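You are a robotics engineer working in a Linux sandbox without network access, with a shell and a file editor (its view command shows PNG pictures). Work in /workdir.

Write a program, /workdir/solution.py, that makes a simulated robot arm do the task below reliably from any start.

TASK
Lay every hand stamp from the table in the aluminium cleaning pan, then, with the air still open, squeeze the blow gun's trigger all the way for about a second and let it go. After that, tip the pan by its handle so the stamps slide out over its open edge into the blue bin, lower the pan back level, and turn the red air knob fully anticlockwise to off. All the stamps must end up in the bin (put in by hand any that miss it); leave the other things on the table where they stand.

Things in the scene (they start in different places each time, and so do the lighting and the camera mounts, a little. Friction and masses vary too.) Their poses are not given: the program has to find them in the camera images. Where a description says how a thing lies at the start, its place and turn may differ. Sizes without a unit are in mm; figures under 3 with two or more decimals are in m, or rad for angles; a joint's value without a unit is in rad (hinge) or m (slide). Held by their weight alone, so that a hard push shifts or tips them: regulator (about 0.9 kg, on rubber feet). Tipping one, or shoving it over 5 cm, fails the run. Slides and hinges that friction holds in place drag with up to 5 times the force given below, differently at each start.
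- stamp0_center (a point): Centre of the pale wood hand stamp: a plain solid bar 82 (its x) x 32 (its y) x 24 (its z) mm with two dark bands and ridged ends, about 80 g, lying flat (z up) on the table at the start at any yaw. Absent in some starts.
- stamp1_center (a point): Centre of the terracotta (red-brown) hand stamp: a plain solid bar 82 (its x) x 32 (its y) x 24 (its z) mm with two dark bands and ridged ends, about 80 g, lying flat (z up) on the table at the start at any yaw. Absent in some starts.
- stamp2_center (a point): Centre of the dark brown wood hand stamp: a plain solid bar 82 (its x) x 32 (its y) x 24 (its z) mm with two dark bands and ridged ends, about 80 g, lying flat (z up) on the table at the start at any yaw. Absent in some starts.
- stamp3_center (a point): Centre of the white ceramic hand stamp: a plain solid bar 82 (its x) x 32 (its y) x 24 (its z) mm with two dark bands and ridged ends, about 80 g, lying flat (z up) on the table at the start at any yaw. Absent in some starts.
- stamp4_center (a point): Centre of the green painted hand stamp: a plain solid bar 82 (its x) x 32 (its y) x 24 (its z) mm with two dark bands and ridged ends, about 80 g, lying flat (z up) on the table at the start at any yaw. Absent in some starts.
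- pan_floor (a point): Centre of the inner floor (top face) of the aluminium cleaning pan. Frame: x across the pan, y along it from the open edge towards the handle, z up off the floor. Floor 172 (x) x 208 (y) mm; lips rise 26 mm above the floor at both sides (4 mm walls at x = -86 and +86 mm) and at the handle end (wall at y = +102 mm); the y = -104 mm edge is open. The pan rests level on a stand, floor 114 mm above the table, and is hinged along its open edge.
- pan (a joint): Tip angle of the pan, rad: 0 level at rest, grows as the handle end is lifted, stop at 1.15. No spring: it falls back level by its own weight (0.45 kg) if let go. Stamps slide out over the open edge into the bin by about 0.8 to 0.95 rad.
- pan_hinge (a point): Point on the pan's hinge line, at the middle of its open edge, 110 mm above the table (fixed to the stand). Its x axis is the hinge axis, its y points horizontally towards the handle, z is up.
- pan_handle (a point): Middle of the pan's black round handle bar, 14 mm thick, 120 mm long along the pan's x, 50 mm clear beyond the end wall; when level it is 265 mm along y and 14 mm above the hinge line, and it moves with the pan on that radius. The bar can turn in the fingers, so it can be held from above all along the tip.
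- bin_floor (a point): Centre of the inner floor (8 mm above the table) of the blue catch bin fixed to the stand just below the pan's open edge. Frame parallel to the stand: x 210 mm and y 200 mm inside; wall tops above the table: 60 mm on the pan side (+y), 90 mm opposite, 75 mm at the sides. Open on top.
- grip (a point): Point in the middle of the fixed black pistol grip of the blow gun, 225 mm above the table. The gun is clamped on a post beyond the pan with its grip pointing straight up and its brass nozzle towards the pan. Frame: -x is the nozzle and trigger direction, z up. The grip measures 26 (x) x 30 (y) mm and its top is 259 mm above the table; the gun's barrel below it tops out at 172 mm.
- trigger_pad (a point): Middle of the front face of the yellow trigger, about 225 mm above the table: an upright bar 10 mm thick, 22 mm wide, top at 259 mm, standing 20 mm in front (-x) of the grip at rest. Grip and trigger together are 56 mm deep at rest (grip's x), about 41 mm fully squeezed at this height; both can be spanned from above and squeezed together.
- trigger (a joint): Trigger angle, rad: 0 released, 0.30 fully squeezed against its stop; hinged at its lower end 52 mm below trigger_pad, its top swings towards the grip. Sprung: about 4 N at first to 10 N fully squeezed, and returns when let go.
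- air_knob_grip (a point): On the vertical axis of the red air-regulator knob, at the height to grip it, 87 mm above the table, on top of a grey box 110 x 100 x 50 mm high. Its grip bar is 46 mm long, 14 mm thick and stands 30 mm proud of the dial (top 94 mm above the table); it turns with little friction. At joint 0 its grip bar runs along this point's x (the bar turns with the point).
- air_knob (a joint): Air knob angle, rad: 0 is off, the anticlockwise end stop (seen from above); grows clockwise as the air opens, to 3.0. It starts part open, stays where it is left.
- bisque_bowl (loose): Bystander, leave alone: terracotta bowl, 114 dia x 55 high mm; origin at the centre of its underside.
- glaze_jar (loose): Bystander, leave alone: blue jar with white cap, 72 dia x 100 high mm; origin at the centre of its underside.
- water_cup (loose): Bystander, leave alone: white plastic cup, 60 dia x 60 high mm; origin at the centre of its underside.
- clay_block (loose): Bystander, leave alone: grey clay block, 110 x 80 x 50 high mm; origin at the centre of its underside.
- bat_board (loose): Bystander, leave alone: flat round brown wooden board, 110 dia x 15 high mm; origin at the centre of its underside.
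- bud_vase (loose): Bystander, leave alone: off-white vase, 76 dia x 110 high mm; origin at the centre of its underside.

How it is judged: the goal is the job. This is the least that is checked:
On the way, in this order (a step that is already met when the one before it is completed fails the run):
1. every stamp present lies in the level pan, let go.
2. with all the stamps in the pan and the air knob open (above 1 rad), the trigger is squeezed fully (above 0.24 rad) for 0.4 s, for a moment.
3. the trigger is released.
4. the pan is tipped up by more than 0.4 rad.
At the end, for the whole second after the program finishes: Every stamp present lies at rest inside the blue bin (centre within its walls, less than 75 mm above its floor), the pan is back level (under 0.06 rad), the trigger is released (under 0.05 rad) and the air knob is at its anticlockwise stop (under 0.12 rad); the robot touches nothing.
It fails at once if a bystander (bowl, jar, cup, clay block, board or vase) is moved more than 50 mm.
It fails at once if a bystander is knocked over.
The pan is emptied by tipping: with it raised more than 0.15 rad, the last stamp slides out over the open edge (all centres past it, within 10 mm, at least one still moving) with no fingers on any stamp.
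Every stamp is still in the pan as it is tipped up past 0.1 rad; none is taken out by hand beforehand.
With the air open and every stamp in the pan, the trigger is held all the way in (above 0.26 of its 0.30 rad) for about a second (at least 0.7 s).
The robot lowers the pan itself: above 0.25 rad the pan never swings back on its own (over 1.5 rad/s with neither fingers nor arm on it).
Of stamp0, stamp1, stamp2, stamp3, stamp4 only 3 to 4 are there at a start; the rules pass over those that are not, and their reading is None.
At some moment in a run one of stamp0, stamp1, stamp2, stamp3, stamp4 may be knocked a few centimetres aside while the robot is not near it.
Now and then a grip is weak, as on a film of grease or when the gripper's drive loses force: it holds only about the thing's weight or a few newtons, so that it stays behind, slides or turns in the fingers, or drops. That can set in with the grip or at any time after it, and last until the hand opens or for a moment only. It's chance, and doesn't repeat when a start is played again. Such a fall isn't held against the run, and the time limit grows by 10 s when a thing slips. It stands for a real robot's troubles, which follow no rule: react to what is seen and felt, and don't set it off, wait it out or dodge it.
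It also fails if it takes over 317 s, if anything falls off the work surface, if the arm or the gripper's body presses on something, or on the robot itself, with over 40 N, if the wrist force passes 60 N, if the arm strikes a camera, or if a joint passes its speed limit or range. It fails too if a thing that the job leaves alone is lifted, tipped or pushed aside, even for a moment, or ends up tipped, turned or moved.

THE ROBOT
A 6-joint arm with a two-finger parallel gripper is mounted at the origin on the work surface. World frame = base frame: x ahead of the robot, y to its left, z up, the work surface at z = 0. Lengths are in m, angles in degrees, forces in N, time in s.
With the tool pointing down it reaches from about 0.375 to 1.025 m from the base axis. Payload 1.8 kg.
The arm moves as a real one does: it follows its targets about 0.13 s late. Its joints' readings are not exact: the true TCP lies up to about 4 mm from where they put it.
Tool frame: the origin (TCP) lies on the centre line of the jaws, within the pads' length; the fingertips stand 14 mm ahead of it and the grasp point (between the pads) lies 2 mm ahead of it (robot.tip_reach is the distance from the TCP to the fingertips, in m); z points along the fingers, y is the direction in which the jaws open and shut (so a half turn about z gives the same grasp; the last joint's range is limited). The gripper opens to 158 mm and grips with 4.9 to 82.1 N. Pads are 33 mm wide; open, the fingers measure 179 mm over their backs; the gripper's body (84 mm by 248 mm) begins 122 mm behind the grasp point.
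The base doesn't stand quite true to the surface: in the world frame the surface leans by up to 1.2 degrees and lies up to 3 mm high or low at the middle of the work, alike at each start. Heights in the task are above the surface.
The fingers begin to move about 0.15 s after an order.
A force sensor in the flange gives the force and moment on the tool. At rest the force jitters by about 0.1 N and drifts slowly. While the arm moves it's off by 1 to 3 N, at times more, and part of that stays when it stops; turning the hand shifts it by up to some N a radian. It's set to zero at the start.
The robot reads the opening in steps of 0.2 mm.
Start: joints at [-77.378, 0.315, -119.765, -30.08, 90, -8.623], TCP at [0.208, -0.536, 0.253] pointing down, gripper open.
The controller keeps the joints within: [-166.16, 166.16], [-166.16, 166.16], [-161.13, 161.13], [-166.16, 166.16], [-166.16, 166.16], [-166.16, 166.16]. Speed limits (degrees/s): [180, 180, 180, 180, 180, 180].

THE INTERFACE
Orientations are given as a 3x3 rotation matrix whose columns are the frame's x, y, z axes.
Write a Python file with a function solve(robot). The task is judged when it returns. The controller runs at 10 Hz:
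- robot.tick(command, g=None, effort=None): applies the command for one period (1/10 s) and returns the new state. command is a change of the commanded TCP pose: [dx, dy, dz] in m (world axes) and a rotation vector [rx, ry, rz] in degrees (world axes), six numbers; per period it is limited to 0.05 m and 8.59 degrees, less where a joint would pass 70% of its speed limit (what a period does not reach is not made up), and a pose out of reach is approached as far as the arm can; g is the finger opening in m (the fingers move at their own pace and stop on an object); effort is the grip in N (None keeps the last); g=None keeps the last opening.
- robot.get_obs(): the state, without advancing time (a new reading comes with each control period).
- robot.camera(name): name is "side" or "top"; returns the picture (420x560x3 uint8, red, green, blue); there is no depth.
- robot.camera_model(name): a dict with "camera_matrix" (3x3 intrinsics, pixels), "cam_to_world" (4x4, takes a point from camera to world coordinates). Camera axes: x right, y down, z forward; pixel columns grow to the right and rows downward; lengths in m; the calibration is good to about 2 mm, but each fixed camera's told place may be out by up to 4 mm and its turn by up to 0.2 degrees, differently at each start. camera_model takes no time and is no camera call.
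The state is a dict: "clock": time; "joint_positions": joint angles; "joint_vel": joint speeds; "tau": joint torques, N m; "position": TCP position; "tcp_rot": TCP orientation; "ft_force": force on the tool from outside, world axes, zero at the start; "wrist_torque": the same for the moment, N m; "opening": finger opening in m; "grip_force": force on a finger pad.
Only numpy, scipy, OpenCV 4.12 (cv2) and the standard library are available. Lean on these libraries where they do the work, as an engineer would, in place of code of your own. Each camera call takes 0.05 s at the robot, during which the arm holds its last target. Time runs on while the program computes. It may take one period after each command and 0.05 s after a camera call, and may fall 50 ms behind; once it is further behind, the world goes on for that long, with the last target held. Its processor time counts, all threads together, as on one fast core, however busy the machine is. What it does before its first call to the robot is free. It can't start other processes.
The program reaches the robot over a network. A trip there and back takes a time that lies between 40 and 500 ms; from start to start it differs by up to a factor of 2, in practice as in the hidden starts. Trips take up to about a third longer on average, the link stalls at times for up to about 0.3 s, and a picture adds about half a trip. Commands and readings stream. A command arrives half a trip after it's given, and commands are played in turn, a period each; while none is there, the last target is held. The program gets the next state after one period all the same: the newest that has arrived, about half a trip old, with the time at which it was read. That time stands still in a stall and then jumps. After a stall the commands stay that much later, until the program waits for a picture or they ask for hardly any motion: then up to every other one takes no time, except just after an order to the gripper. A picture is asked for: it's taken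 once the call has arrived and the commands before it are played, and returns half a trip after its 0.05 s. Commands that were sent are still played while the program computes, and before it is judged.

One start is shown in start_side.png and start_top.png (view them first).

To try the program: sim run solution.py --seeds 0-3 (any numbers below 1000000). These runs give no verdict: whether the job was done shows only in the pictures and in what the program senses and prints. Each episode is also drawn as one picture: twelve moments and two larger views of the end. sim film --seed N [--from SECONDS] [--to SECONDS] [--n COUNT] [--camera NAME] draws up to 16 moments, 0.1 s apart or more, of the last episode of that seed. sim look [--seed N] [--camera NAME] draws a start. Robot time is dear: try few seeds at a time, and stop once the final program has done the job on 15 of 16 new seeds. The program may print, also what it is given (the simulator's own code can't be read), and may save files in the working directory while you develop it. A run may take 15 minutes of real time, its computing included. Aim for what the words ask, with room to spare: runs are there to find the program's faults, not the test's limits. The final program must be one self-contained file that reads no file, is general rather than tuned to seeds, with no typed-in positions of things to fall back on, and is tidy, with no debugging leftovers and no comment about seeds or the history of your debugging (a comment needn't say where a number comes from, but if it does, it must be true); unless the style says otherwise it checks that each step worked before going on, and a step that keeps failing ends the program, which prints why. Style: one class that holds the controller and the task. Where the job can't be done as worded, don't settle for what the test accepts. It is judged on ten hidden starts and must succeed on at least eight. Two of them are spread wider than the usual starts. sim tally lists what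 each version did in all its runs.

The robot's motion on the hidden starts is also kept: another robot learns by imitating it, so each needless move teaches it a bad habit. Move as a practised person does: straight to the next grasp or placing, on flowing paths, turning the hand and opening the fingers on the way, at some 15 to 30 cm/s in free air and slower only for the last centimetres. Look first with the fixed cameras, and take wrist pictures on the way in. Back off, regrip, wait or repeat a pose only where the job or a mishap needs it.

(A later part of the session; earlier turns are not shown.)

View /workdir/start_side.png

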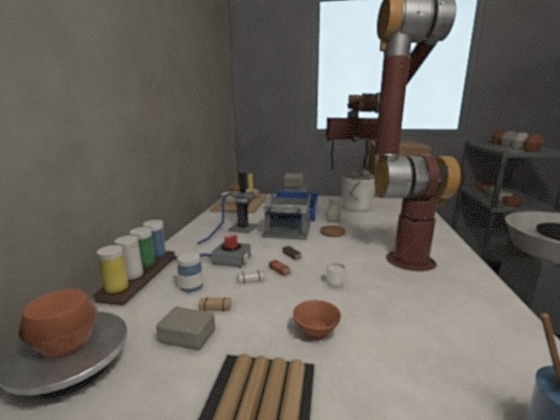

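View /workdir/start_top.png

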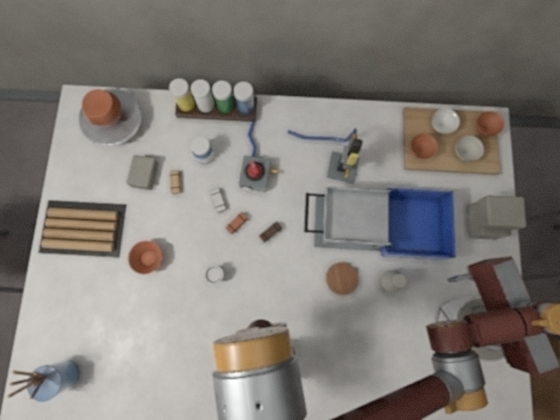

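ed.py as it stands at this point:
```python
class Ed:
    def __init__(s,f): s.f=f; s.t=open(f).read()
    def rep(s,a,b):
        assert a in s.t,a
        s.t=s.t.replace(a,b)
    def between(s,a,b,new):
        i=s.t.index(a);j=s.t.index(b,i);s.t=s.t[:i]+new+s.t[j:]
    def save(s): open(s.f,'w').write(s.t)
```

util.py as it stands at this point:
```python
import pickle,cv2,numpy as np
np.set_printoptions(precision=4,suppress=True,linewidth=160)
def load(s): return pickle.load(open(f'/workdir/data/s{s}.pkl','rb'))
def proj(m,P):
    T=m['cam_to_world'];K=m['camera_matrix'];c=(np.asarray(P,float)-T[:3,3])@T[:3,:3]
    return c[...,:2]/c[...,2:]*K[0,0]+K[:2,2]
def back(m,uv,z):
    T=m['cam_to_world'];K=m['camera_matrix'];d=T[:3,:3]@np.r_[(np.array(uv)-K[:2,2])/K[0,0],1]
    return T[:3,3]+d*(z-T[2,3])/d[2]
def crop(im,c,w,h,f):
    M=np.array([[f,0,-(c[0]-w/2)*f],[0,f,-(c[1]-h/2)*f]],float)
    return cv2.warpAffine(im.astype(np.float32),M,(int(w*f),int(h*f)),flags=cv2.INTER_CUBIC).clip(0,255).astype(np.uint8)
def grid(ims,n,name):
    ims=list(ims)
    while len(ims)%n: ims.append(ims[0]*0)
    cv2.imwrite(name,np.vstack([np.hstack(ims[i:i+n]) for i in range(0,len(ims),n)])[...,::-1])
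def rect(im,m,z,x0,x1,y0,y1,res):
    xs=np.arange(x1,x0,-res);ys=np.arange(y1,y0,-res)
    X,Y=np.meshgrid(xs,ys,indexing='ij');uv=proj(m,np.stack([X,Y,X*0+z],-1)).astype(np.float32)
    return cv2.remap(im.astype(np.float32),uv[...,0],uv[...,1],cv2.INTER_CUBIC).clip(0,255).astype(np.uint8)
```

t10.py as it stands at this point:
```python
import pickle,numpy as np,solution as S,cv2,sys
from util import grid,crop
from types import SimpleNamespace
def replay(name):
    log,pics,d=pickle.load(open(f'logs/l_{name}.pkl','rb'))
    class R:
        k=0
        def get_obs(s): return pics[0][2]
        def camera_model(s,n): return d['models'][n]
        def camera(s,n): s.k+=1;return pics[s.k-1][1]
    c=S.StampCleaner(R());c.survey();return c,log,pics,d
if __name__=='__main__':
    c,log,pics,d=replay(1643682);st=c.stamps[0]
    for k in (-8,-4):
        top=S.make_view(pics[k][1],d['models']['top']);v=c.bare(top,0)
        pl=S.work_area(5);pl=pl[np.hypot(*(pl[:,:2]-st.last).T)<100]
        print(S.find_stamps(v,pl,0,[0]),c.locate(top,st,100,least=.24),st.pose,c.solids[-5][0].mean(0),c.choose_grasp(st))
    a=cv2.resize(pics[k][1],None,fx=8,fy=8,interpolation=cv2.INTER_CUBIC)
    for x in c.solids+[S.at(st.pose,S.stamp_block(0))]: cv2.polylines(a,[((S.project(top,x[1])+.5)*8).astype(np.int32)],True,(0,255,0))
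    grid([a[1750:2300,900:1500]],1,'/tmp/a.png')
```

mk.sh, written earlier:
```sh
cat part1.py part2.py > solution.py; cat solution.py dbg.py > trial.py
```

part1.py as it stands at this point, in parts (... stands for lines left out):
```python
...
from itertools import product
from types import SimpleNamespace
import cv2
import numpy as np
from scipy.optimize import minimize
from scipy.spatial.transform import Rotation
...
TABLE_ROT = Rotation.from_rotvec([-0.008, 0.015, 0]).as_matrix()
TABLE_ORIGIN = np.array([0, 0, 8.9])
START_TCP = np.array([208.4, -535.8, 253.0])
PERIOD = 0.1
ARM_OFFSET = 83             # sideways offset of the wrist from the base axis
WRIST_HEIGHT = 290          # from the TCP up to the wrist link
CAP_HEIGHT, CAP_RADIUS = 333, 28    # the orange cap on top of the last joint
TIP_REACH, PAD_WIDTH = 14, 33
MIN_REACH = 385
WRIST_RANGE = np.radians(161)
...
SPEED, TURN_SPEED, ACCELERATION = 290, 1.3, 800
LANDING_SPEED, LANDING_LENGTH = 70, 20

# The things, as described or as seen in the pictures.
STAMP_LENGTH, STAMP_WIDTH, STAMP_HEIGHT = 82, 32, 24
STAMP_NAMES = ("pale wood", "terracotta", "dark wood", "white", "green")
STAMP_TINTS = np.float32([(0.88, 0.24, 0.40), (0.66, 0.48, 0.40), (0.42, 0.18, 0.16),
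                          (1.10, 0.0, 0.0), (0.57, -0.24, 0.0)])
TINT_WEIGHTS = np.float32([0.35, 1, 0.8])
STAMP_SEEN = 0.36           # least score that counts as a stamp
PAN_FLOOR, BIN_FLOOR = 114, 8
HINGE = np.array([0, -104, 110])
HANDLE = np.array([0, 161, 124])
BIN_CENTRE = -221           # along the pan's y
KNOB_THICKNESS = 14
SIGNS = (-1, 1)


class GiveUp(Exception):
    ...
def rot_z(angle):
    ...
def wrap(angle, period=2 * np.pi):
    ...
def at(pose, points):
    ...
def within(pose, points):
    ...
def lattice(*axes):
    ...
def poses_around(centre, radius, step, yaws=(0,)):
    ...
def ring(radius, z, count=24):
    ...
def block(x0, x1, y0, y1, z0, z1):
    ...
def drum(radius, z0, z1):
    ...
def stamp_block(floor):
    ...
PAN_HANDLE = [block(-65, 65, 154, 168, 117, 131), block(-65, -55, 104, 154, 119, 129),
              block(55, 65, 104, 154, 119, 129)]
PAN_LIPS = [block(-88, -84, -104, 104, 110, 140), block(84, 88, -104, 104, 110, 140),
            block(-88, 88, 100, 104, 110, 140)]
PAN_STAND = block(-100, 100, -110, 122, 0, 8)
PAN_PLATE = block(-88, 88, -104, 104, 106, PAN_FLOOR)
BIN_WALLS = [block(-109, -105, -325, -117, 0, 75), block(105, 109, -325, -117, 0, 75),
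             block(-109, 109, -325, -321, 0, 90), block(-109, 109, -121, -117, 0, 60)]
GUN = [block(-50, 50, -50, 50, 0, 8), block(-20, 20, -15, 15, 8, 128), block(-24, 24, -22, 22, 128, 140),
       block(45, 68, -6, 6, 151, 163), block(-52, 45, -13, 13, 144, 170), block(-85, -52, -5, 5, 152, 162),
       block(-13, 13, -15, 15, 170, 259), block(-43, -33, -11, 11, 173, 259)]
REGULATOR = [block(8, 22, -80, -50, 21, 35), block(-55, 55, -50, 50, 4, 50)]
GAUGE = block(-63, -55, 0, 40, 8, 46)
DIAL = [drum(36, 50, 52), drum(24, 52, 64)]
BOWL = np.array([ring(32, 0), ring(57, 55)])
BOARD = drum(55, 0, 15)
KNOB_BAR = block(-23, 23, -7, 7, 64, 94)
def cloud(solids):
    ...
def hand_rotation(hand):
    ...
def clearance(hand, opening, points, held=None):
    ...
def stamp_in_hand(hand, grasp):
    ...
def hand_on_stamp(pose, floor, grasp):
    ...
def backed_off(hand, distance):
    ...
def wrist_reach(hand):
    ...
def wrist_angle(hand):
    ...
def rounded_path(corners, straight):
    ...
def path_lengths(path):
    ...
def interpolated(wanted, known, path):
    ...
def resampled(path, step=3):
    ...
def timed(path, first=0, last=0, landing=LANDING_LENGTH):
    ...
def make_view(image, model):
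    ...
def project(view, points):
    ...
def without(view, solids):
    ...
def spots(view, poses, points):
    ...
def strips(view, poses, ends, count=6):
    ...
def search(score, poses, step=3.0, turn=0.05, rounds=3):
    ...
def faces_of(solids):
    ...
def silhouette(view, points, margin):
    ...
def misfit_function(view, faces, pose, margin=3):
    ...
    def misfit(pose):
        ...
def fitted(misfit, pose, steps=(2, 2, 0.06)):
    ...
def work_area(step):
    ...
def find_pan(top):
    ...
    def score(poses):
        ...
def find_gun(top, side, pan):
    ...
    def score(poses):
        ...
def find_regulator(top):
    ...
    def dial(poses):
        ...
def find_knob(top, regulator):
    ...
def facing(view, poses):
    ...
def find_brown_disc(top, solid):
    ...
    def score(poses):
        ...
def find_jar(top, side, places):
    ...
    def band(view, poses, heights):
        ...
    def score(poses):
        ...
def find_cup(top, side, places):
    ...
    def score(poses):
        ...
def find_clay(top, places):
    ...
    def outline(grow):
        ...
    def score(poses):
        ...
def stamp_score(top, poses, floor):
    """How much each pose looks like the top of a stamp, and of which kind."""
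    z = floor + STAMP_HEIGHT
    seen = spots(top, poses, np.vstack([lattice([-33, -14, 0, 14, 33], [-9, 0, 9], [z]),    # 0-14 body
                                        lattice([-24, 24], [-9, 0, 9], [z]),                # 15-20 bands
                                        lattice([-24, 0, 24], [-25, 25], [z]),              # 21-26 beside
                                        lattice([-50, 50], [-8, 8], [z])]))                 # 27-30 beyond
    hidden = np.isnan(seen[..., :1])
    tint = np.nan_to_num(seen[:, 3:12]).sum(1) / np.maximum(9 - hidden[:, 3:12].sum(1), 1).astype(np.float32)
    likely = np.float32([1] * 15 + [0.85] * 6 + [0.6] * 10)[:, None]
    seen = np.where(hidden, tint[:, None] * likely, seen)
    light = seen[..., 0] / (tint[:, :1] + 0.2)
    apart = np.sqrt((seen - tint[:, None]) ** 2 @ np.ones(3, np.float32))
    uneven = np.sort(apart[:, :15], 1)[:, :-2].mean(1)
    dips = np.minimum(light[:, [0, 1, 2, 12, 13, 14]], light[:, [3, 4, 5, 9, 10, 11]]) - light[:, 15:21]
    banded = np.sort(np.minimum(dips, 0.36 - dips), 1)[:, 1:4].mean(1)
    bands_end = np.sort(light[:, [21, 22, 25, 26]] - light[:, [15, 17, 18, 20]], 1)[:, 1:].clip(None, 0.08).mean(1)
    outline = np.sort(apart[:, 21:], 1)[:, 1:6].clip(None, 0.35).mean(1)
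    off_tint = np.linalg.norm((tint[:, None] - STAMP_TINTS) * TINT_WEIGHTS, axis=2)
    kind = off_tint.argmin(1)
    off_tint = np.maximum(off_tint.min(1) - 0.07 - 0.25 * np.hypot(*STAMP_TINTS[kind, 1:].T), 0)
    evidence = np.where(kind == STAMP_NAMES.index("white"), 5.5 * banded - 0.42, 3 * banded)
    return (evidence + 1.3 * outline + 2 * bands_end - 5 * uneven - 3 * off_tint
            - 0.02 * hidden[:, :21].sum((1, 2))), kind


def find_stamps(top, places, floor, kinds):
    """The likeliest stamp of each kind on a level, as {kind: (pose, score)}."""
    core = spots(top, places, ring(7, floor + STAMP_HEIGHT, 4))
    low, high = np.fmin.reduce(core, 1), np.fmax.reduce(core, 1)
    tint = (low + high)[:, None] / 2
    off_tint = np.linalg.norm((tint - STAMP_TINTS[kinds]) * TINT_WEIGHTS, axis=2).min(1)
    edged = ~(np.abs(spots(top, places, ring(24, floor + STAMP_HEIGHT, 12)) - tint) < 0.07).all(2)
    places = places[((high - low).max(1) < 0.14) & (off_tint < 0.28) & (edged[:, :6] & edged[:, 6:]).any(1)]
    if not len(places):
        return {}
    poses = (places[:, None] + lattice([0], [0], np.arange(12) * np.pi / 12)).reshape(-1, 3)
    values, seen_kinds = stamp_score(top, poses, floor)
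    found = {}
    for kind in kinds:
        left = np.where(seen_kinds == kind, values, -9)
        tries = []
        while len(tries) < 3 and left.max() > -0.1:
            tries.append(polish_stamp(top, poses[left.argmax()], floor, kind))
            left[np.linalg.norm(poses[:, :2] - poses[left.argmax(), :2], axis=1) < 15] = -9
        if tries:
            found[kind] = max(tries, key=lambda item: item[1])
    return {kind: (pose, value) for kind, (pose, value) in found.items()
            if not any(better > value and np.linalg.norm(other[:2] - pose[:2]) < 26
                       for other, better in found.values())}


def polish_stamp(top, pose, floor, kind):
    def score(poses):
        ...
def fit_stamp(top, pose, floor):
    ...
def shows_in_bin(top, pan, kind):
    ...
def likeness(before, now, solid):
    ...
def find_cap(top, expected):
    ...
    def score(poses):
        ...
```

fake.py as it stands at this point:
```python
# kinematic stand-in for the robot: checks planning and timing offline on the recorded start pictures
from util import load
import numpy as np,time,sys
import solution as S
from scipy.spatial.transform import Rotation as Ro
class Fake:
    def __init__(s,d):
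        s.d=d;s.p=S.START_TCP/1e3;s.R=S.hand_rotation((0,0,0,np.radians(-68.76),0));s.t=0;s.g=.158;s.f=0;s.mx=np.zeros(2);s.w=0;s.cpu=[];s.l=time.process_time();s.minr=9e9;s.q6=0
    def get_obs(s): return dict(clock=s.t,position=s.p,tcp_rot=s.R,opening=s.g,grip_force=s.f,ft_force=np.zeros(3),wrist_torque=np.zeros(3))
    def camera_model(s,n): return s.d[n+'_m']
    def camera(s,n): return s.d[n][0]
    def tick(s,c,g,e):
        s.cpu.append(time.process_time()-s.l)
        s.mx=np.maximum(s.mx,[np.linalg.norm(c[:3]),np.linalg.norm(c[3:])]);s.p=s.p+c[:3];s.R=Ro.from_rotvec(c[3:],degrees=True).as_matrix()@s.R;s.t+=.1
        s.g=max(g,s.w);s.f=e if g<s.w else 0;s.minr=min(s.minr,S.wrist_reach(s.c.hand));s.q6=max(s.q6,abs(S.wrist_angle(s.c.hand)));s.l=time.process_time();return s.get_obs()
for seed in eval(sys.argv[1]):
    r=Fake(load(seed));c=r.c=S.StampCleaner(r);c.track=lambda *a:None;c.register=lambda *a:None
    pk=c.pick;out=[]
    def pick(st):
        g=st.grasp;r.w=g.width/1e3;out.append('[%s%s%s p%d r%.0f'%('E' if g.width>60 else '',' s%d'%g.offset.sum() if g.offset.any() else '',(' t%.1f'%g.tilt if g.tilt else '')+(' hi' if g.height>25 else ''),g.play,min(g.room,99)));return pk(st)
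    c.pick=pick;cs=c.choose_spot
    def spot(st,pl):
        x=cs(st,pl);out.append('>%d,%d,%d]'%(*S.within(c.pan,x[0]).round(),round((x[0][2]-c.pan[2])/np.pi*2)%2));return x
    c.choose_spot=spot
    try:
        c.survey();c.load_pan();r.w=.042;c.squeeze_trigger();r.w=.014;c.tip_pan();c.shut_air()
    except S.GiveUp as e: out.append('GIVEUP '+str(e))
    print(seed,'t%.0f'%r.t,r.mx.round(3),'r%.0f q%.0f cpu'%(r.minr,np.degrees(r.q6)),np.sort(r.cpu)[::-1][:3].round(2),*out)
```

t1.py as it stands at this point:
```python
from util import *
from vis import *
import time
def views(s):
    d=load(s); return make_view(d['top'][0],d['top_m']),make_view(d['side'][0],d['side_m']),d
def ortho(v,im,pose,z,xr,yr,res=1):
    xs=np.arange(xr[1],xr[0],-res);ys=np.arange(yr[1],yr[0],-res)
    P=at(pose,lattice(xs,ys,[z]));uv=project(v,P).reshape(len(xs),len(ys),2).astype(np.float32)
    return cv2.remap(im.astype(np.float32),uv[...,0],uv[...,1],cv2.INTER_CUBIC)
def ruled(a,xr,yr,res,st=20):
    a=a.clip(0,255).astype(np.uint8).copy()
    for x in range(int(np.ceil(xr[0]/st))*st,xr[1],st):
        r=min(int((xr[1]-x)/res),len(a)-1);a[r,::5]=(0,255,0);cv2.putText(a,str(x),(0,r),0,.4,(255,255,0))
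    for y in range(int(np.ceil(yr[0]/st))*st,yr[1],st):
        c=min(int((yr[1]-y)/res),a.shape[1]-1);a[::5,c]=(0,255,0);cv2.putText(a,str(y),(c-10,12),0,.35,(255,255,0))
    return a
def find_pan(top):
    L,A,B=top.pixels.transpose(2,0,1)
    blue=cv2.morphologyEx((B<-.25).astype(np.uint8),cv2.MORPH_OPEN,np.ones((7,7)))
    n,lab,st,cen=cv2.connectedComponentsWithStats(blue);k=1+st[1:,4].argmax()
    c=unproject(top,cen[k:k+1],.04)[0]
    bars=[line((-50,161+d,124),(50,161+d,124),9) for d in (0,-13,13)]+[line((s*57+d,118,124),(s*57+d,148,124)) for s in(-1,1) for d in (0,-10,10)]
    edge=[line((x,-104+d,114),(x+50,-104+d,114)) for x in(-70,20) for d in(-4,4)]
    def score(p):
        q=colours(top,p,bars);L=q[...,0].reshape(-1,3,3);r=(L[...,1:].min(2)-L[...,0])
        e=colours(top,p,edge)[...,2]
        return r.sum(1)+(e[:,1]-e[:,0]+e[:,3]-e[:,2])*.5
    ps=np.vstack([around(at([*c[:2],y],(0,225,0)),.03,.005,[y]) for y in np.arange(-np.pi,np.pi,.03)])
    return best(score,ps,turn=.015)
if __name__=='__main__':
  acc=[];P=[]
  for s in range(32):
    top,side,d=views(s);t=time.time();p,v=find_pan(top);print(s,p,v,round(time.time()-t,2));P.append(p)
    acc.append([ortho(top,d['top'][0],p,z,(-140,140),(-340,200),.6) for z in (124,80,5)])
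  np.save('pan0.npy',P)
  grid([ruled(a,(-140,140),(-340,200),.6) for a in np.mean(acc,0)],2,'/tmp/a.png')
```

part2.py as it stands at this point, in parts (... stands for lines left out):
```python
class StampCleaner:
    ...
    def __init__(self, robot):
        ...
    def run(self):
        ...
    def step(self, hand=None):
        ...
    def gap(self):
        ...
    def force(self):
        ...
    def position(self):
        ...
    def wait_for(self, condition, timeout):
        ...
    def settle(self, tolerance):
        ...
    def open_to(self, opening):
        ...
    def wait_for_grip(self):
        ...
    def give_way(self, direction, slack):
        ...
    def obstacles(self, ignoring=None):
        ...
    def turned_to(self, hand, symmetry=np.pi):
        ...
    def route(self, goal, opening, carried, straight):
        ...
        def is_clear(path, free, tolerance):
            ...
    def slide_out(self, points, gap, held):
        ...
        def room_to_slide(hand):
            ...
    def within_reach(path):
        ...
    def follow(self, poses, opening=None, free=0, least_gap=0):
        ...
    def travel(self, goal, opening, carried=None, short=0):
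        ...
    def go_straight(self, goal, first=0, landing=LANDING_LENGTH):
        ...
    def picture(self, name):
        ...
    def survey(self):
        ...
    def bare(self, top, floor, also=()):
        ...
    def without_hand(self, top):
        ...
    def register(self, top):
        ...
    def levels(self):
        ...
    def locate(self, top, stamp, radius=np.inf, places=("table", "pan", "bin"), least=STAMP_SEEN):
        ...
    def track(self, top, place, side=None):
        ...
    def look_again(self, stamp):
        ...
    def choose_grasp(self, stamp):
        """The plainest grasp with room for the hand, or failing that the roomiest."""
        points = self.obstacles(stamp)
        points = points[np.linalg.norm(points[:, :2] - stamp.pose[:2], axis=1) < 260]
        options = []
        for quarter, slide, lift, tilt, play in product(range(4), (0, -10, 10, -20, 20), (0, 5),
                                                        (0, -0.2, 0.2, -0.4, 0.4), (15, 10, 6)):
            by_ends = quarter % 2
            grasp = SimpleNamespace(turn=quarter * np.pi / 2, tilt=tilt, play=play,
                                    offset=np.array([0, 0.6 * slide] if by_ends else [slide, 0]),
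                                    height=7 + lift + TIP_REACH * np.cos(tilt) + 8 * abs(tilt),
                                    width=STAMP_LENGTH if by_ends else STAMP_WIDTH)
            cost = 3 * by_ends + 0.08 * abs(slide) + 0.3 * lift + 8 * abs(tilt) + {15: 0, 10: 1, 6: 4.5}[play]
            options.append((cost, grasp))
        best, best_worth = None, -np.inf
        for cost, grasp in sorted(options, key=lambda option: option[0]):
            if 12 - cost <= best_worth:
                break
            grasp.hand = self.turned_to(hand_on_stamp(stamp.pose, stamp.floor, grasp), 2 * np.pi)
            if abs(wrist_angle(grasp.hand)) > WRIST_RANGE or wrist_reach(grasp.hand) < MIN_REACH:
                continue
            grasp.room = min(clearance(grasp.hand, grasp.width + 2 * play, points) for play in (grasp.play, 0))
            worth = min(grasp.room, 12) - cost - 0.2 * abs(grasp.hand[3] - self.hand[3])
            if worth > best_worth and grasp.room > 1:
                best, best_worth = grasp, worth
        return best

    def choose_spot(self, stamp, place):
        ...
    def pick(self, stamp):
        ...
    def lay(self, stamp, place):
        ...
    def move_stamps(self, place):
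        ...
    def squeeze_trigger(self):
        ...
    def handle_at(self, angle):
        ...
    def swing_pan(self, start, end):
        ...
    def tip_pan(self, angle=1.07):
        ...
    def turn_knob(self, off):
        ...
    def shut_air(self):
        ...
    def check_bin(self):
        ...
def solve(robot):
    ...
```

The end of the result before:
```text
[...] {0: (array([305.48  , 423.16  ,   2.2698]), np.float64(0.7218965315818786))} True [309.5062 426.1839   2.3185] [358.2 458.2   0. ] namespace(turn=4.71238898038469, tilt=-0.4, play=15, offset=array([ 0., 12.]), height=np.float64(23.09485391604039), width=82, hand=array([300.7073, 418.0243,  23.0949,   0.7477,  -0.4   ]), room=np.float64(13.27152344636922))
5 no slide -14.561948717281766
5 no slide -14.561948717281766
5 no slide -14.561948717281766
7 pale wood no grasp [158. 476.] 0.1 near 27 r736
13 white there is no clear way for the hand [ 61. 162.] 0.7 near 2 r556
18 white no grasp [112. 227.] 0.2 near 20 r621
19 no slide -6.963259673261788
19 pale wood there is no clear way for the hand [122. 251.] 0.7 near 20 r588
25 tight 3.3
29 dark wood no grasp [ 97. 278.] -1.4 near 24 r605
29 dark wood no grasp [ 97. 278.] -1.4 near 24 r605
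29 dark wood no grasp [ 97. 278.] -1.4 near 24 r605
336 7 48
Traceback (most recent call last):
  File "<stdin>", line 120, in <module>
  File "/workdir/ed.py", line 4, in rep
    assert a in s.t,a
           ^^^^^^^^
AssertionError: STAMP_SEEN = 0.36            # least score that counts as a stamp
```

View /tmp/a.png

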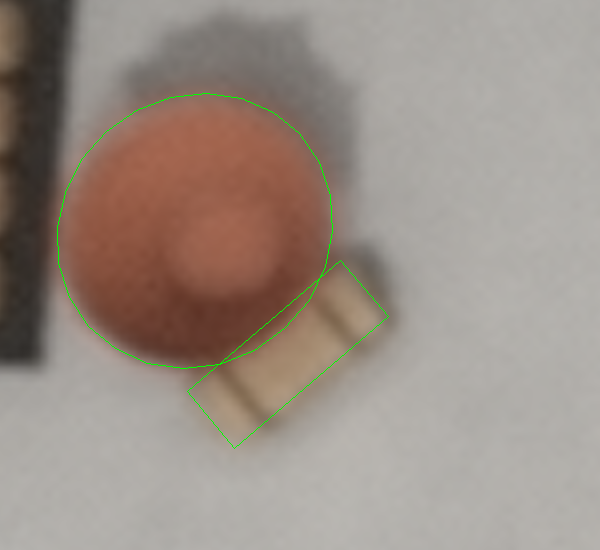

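```bash
cd /workdir; python3 - <<'E'
from ed import Ed
e=Ed('part1.py');e.between("STAMP_SEEN =","PAN_FLOOR,","STAMP_SEEN = 0.36           # least score that counts as a stamp\nSTAMP_GLIMPSED = 0.24       # the same, close to where one is known to be\n");e.save()
E
sh mk.sh
cat > t11.py <<'E'
exec(open('fake.py').read().split('for seed in')[0])
from util import grid,crop
import cv2
fs=S.find_stamps;ims=[];res={}
def f(*a):
    r=fs(*a);res.clear();res.update(r);res['v']=a[0];return r
S.find_stamps=f
for seed in eval(sys.argv[1]):
    d=load(seed);r=Fake(d);c=r.c=S.StampCleaner(r);c.survey()
    print(seed,' '.join('%5.2f'%(res[k][1] if k in res else -1) for k in range(5)),len(c.stamps))
    for k in range(5):
        if k in res and .22<res[k][1]<.56:
            u=S.project(res['v'],np.r_[res[k][0][:2],24]);im=d['top'][0].copy();im[np.isnan(res['v'].pixels[...,0])]//=2;a=crop(im,u,50,50,4);cv2.putText(a,'%d k%d %.2f'%(seed,k,res[k][1]),(0,15),0,.6,(255,255,0),2);ims.append(a)
grid(ims,9,'/tmp/a.png')
E
python3 t11.py 'range(32)'
```

View /tmp/a.png

```text
0  0.83 -1.00  0.75  0.35  0.82 3
1  0.84  0.67  0.14  0.29  0.84 3
2  0.83  0.70  0.79  0.67  0.03 4
3  0.75 -1.00  0.27  0.53  0.87 3
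4  0.83 -0.07  0.76  0.70 -1.00 3
5  0.90  0.70  0.12  0.43  0.87 4
6  0.91  0.71  0.35  0.64  0.56 4
7  0.85  0.73  0.28  0.67  0.63 4
8 -1.00  0.82  0.77  0.24  0.97 3
9  0.86  0.75  0.64  0.37 -1.00 4
10 -1.00 -1.00  0.72  0.65  0.74 3
11  0.70  0.50  0.80  0.40  0.83 4
12  0.83 -1.00  0.37  0.71  0.68 4
13  0.84  0.78  0.68  0.58 -1.00 4
14  0.90  0.78  0.21  0.78  0.89 4
15 -1.00  0.69  0.46  0.62 -1.00 3
16 -1.00  0.72  0.61  0.70 -1.00 3
17  0.82 -1.00  0.71  0.61  0.71 4
18  0.88 -1.00  0.82  0.66 -1.00 3
19  0.80  0.74  0.28  0.66  0.31 3
20  0.88 -0.01  0.73  0.77  0.76 4
21  0.76  0.72  0.66  0.56 -1.00 4
22  0.84 -1.00  0.78  0.35  0.84 3
23  0.90 -1.00  0.24  0.71  0.84 3
24  0.87  0.69  0.17  0.56 -1.00 3
25  0.71  0.72  0.68  0.32  0.75 4
26  0.83  0.72  0.76  0.25  0.12 3
27  0.79 -1.00  0.74  0.73 -1.00 3
28  0.90  0.74  0.35  0.68  0.90 4
29  0.83  0.72  0.40  0.38  0.93 4
30  0.11  0.75  0.75  0.70  0.85 4
31  0.85 -1.00  0.76  0.31  0.93 3
```

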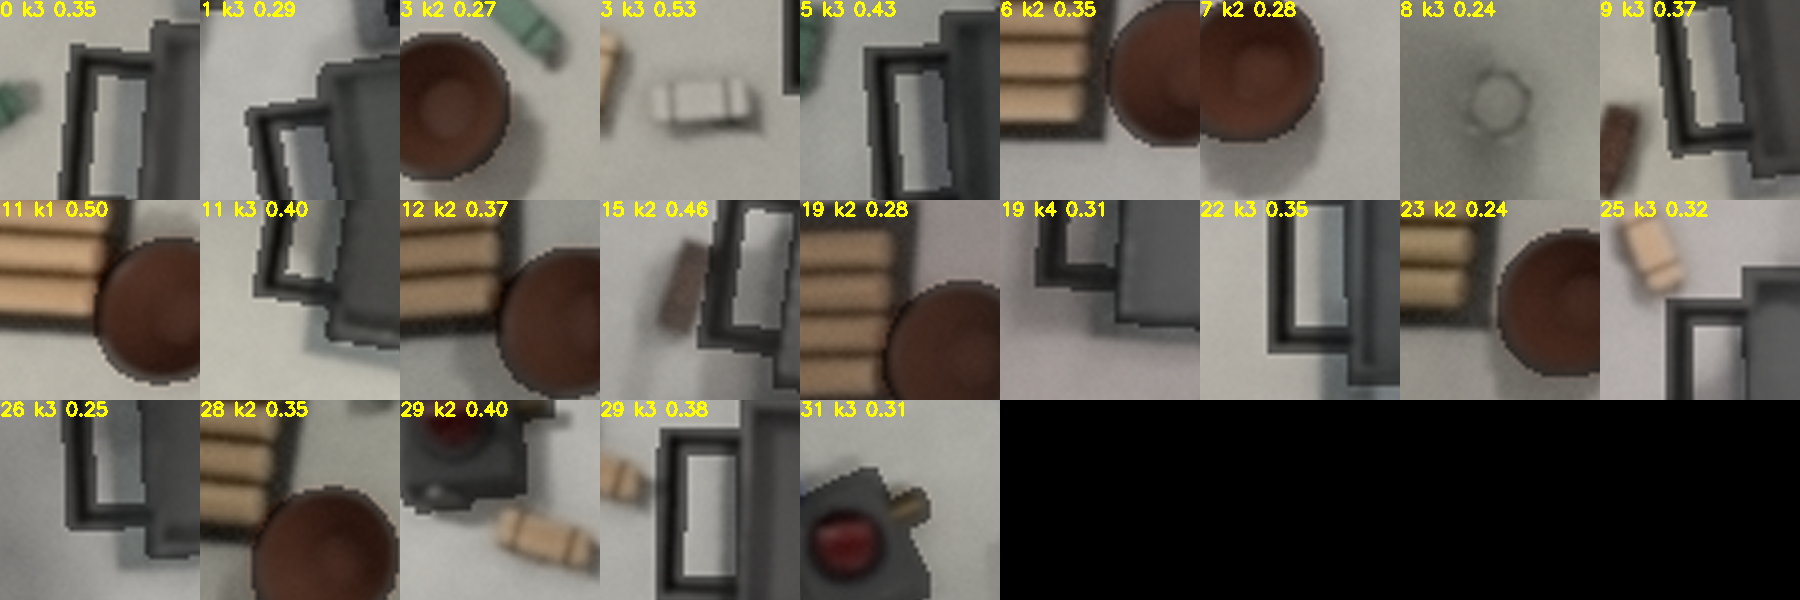

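```bash
cd /workdir; python3 - <<'E'
from ed import Ed
e=Ed('part1.py');e.rep("[0.85] * 6","[0.95] * 6")
e.between("    return (evidence + 1.3","def find_stamps","""    unseen = hidden[:, :21].sum((1, 2))
    doubt = 0.015 * unseen + 0.06 * np.maximum(unseen - 7, 0)
    return evidence + 1.3 * outline + 2 * bands_end - 5 * uneven - 3 * off_tint - doubt, kind


""");e.save()
E
sh mk.sh;python3 t11.py 'range(32)'; python3 t10.py | cut -c1-150;OPENBLAS_NUM_THREADS=1 python3 knock.py
```

View /tmp/a.png

```text
0  0.83 -1.00  0.75 -1.00  0.82 3
1  0.84  0.67  0.14  0.17  0.84 3
2  0.83  0.70  0.79  0.67 -1.00 4
3  0.75 -1.00  0.05  0.53  0.87 3
4  0.83 -0.07  0.76  0.70 -1.00 3
5  0.90  0.70  0.10  0.21  0.87 3
6  0.91  0.71  0.24  0.64  0.54 4
7  0.85  0.73  0.18  0.67  0.63 4
8 -1.00  0.82  0.77  0.24  0.97 3
9  0.86  0.75  0.64  0.11 -1.00 3
10 -1.00 -1.00  0.72  0.65  0.74 3
11  0.70  0.07  0.80 -1.00  0.83 3
12  0.83 -1.00  0.16  0.71  0.68 3
13  0.84  0.78  0.68  0.51 -1.00 4
14  0.90  0.78  0.12  0.78  0.89 4
15 -1.00  0.69  0.46  0.62 -1.00 3
16 -1.00  0.72  0.62  0.70 -1.00 3
17  0.82 -1.00  0.71  0.61  0.71 4
18  0.88 -1.00  0.82  0.66 -1.00 3
19  0.80  0.74  0.23  0.66 -0.00 3
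20  0.88 -0.01  0.73  0.77  0.76 4
21  0.76  0.72  0.66  0.56 -1.00 4
22  0.84 -1.00  0.78  0.02  0.84 3
23  0.90 -1.00  0.05  0.71  0.84 3
24  0.87  0.69  0.17  0.56 -1.00 3
25  0.71  0.72  0.68 -0.05  0.75 4
26  0.83  0.72  0.76 -1.00 -1.00 3
27  0.79 -1.00  0.74  0.73 -1.00 3
28  0.90  0.74  0.12  0.68  0.90 4
29  0.83  0.72  0.10  0.16  0.93 3
30  0.11  0.75  0.75  0.70  0.85 4
31  0.85 -1.00  0.76 -1.00  0.93 3
{0: (array([305.8   , 423.32  ,   2.2634]), np.float64(0.739963846206665))} True [309.4956 426.1635   2.3131] [358.2 458.2   0. ] namespace(turn=4.712
{0: (array([305.48  , 423.16  ,   2.2698]), np.float64(0.7368965315818786))} True [309.5062 426.1839   2.3185] [358.2 458.2   0. ] namespace(turn=4.71
18 tight 2.0
18 tight 3.3
25 pale wood no grasp [149. 246.] 0.4 near 20 r626
321 1 52
```

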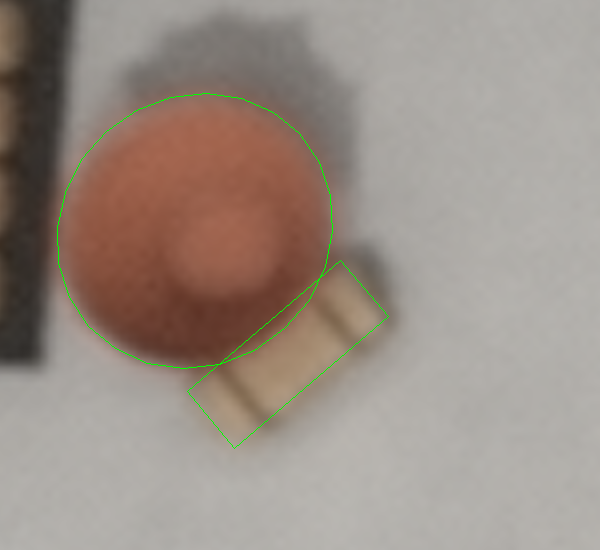

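```bash
cd /workdir; python3 - <<'E'
from ed import Ed
e=Ed('part2.py');e.rep("(0, -10, 10, -20, 20)","(0, -10, 10, -20, 20, -29, 29)");e.rep("0.6 * slide","0.45 * slide");e.rep("0.08 * abs(slide)","0.006 * slide ** 2");e.save()
E
sh mk.sh; sim run trial.py --seeds 6; sim run trial.py --seeds 2-5
```

```text
seed 6: ran (56.52 s, 1.64 s of it while the program computed)
  peaks (forces smoothed over 0.04 s; joint_speed as a share of its limit): {'wrist_N': 31.17, 'joint_speed': 0.59}
  printed:
    /workdir/logs/l_1643682.pkl
    
    t0.4 pick green [532.5 -26.7   1.6] turn 3.1 off [0 0] h 22 tilt -0.2 play 15 room 23.5; like 0.92; w 32.0
    t9.0 pick white [560.6 205.2   2. ] turn 3.1 off [0 0] h 21 tilt 0.0 play 15 room 54.2; like 0.96; w 32.0
    t15.9 pick terracotta [563.  342.7   2.6] turn 3.1 off [0 0] h 21 tilt 0.0 play 15 room 21.0; like 0.99; w 32.0
    t23.6 pick pale wood [309.6 426.1   2.3] turn 4.7 off [0. 9.] h 23 tilt -0.4 play 15 room 11.1; like 0.98; w 82.0done
    shifts [[2.7, -1.2], [-0.3, -0.9], [1.2, -2.2], [0.9, -3.8], [1.9, -6.4]]
seed 6 drawn, picture: /workdir/pics/film_39_6.png
1 run
seed 2: ran (54.83 s, 1.42 s of it while the program computed)
  peaks (forces smoothed over 0.04 s; joint_speed as a share of its limit): {'wrist_N': 56.17, 'joint_speed': 0.48}
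  printed:
    /workdir/logs/l_1494102.pkl
    
    t0.4 pick white [613.   45.7   0.9] turn 3.1 off [0 0] h 21 tilt 0.0 play 15 room 25.3; like 0.84; w 32.0
    t9.5 pick terracotta [512.8  89.7   1.1] turn 0.0 off [0 0] h 21 tilt 0.0 play 15 room 18.2; like 0.98; w 32.0
    t15.7 pick pale wood [547.  282.4   0.9] turn 0.0 off [0 0] h 21 tilt 0.0 play 15 room 34.1; like 0.97; w 32.5
    t22.8 pick dark wood [389.1 311.    2.1] turn 3.1 off [0 0] h 21 tilt 0.0 play 15 room inf; like 0.94; w 32.0done
    shifts [[-5.3, -3.0], [-2.7, -3.1], [-4.2, -4.2], [-3.5, -4.5], [-6.6, -3.7]]
seed 3: ran (44.25 s, 0.85 s of it while the program computed)
  peaks (forces smoothed over 0.04 s; joint_speed as a share of its limit): {'wrist_N': 23.53, 'joint_speed': 0.51}
  printed:
    /workdir/logs/l_1657377.pkl
    
    t0.3 pick white [414.9 107.    1.7] turn 3.1 off [0 0] h 21 tilt 0.0 play 15 room 50.3; like 0.95; w 32.0
    t8.5 pick pale wood [434.6 203.5   2.9] turn 3.1 off [0 0] h 21 tilt 0.0 play 15 room inf; like 0.97; w 32.0
    t14.2 pick green [409.7 390.9   0.8] turn 4.7 off [0. 0.] h 21 tilt 0.0 play 15 room 25.1; like 0.97; w 82.2done
    shifts [[0.0, 0.7], [-1.1, -1.1], [-0.3, -1.5], [-0.7, -1.9]]
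seed 4: ran (45.74 s, 0.92 s of it while the program computed)
  peaks (forces smoothed over 0.04 s; joint_speed as a share of its limit): {'wrist_N': 26.06, 'joint_speed': 0.6}
  printed:
    /workdir/logs/l_1710547.pkl
    
    t0.3 pick pale wood [459.9 119.1   2.1] turn 3.1 off [0 0] h 21 tilt 0.0 play 10 room 12.4; like 0.93; w 32.0
    t8.3 pick dark wood [468.6 337.7   0.9] turn 0.0 off [0 0] h 21 tilt 0.0 play 15 room 32.5; like 0.98; w 32.0
    t15.0 pick white [601.7 312.3   3. ] turn 3.1 off [0 0] h 21 tilt 0.0 play 15 room 27.3; like 0.85; w 32.0done
    shifts [[3.0, 0.7], [4.5, -2.3], [5.3, -1.9], [4.2, -2.4]]
seed 5: ran (44.63 s, 0.67 s of it while the program computed)
  peaks (forces smoothed over 0.04 s; joint_speed as a share of its limit): {'wrist_N': 49.8, 'joint_speed': 0.49}
  printed:
    /workdir/logs/l_1541243.pkl
    
    t0.5 pick green [611.5   5.7   2.8] turn 1.6 off [0. 0.] h 21 tilt 0.0 play 15 room 30.0; like 0.97; w 82.7
    t8.6 pick pale wood [508.  239.7   1.8] turn 3.1 off [0 0] h 21 tilt 0.0 play 15 room 64.1; like 0.98; w 32.0
    t15.0 pick terracotta [526.1 447.7   0.7] turn 0.0 off [0 0] h 21 tilt 0.0 play 15 room 62.3; like 0.94; w 32.0done
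    shifts [[3.3, -2.4], [2.3, -4.5], [2.7, -4.5], [3.3, -3.7]]
seed 2 drawn, picture: /workdir/pics/film_43_2.png
seed 3 drawn, picture: /workdir/pics/film_43_3.png
seed 4 drawn, picture: /workdir/pics/film_43_4.png
seed 5 drawn, picture: /workdir/pics/film_43_5.png
4 run
```

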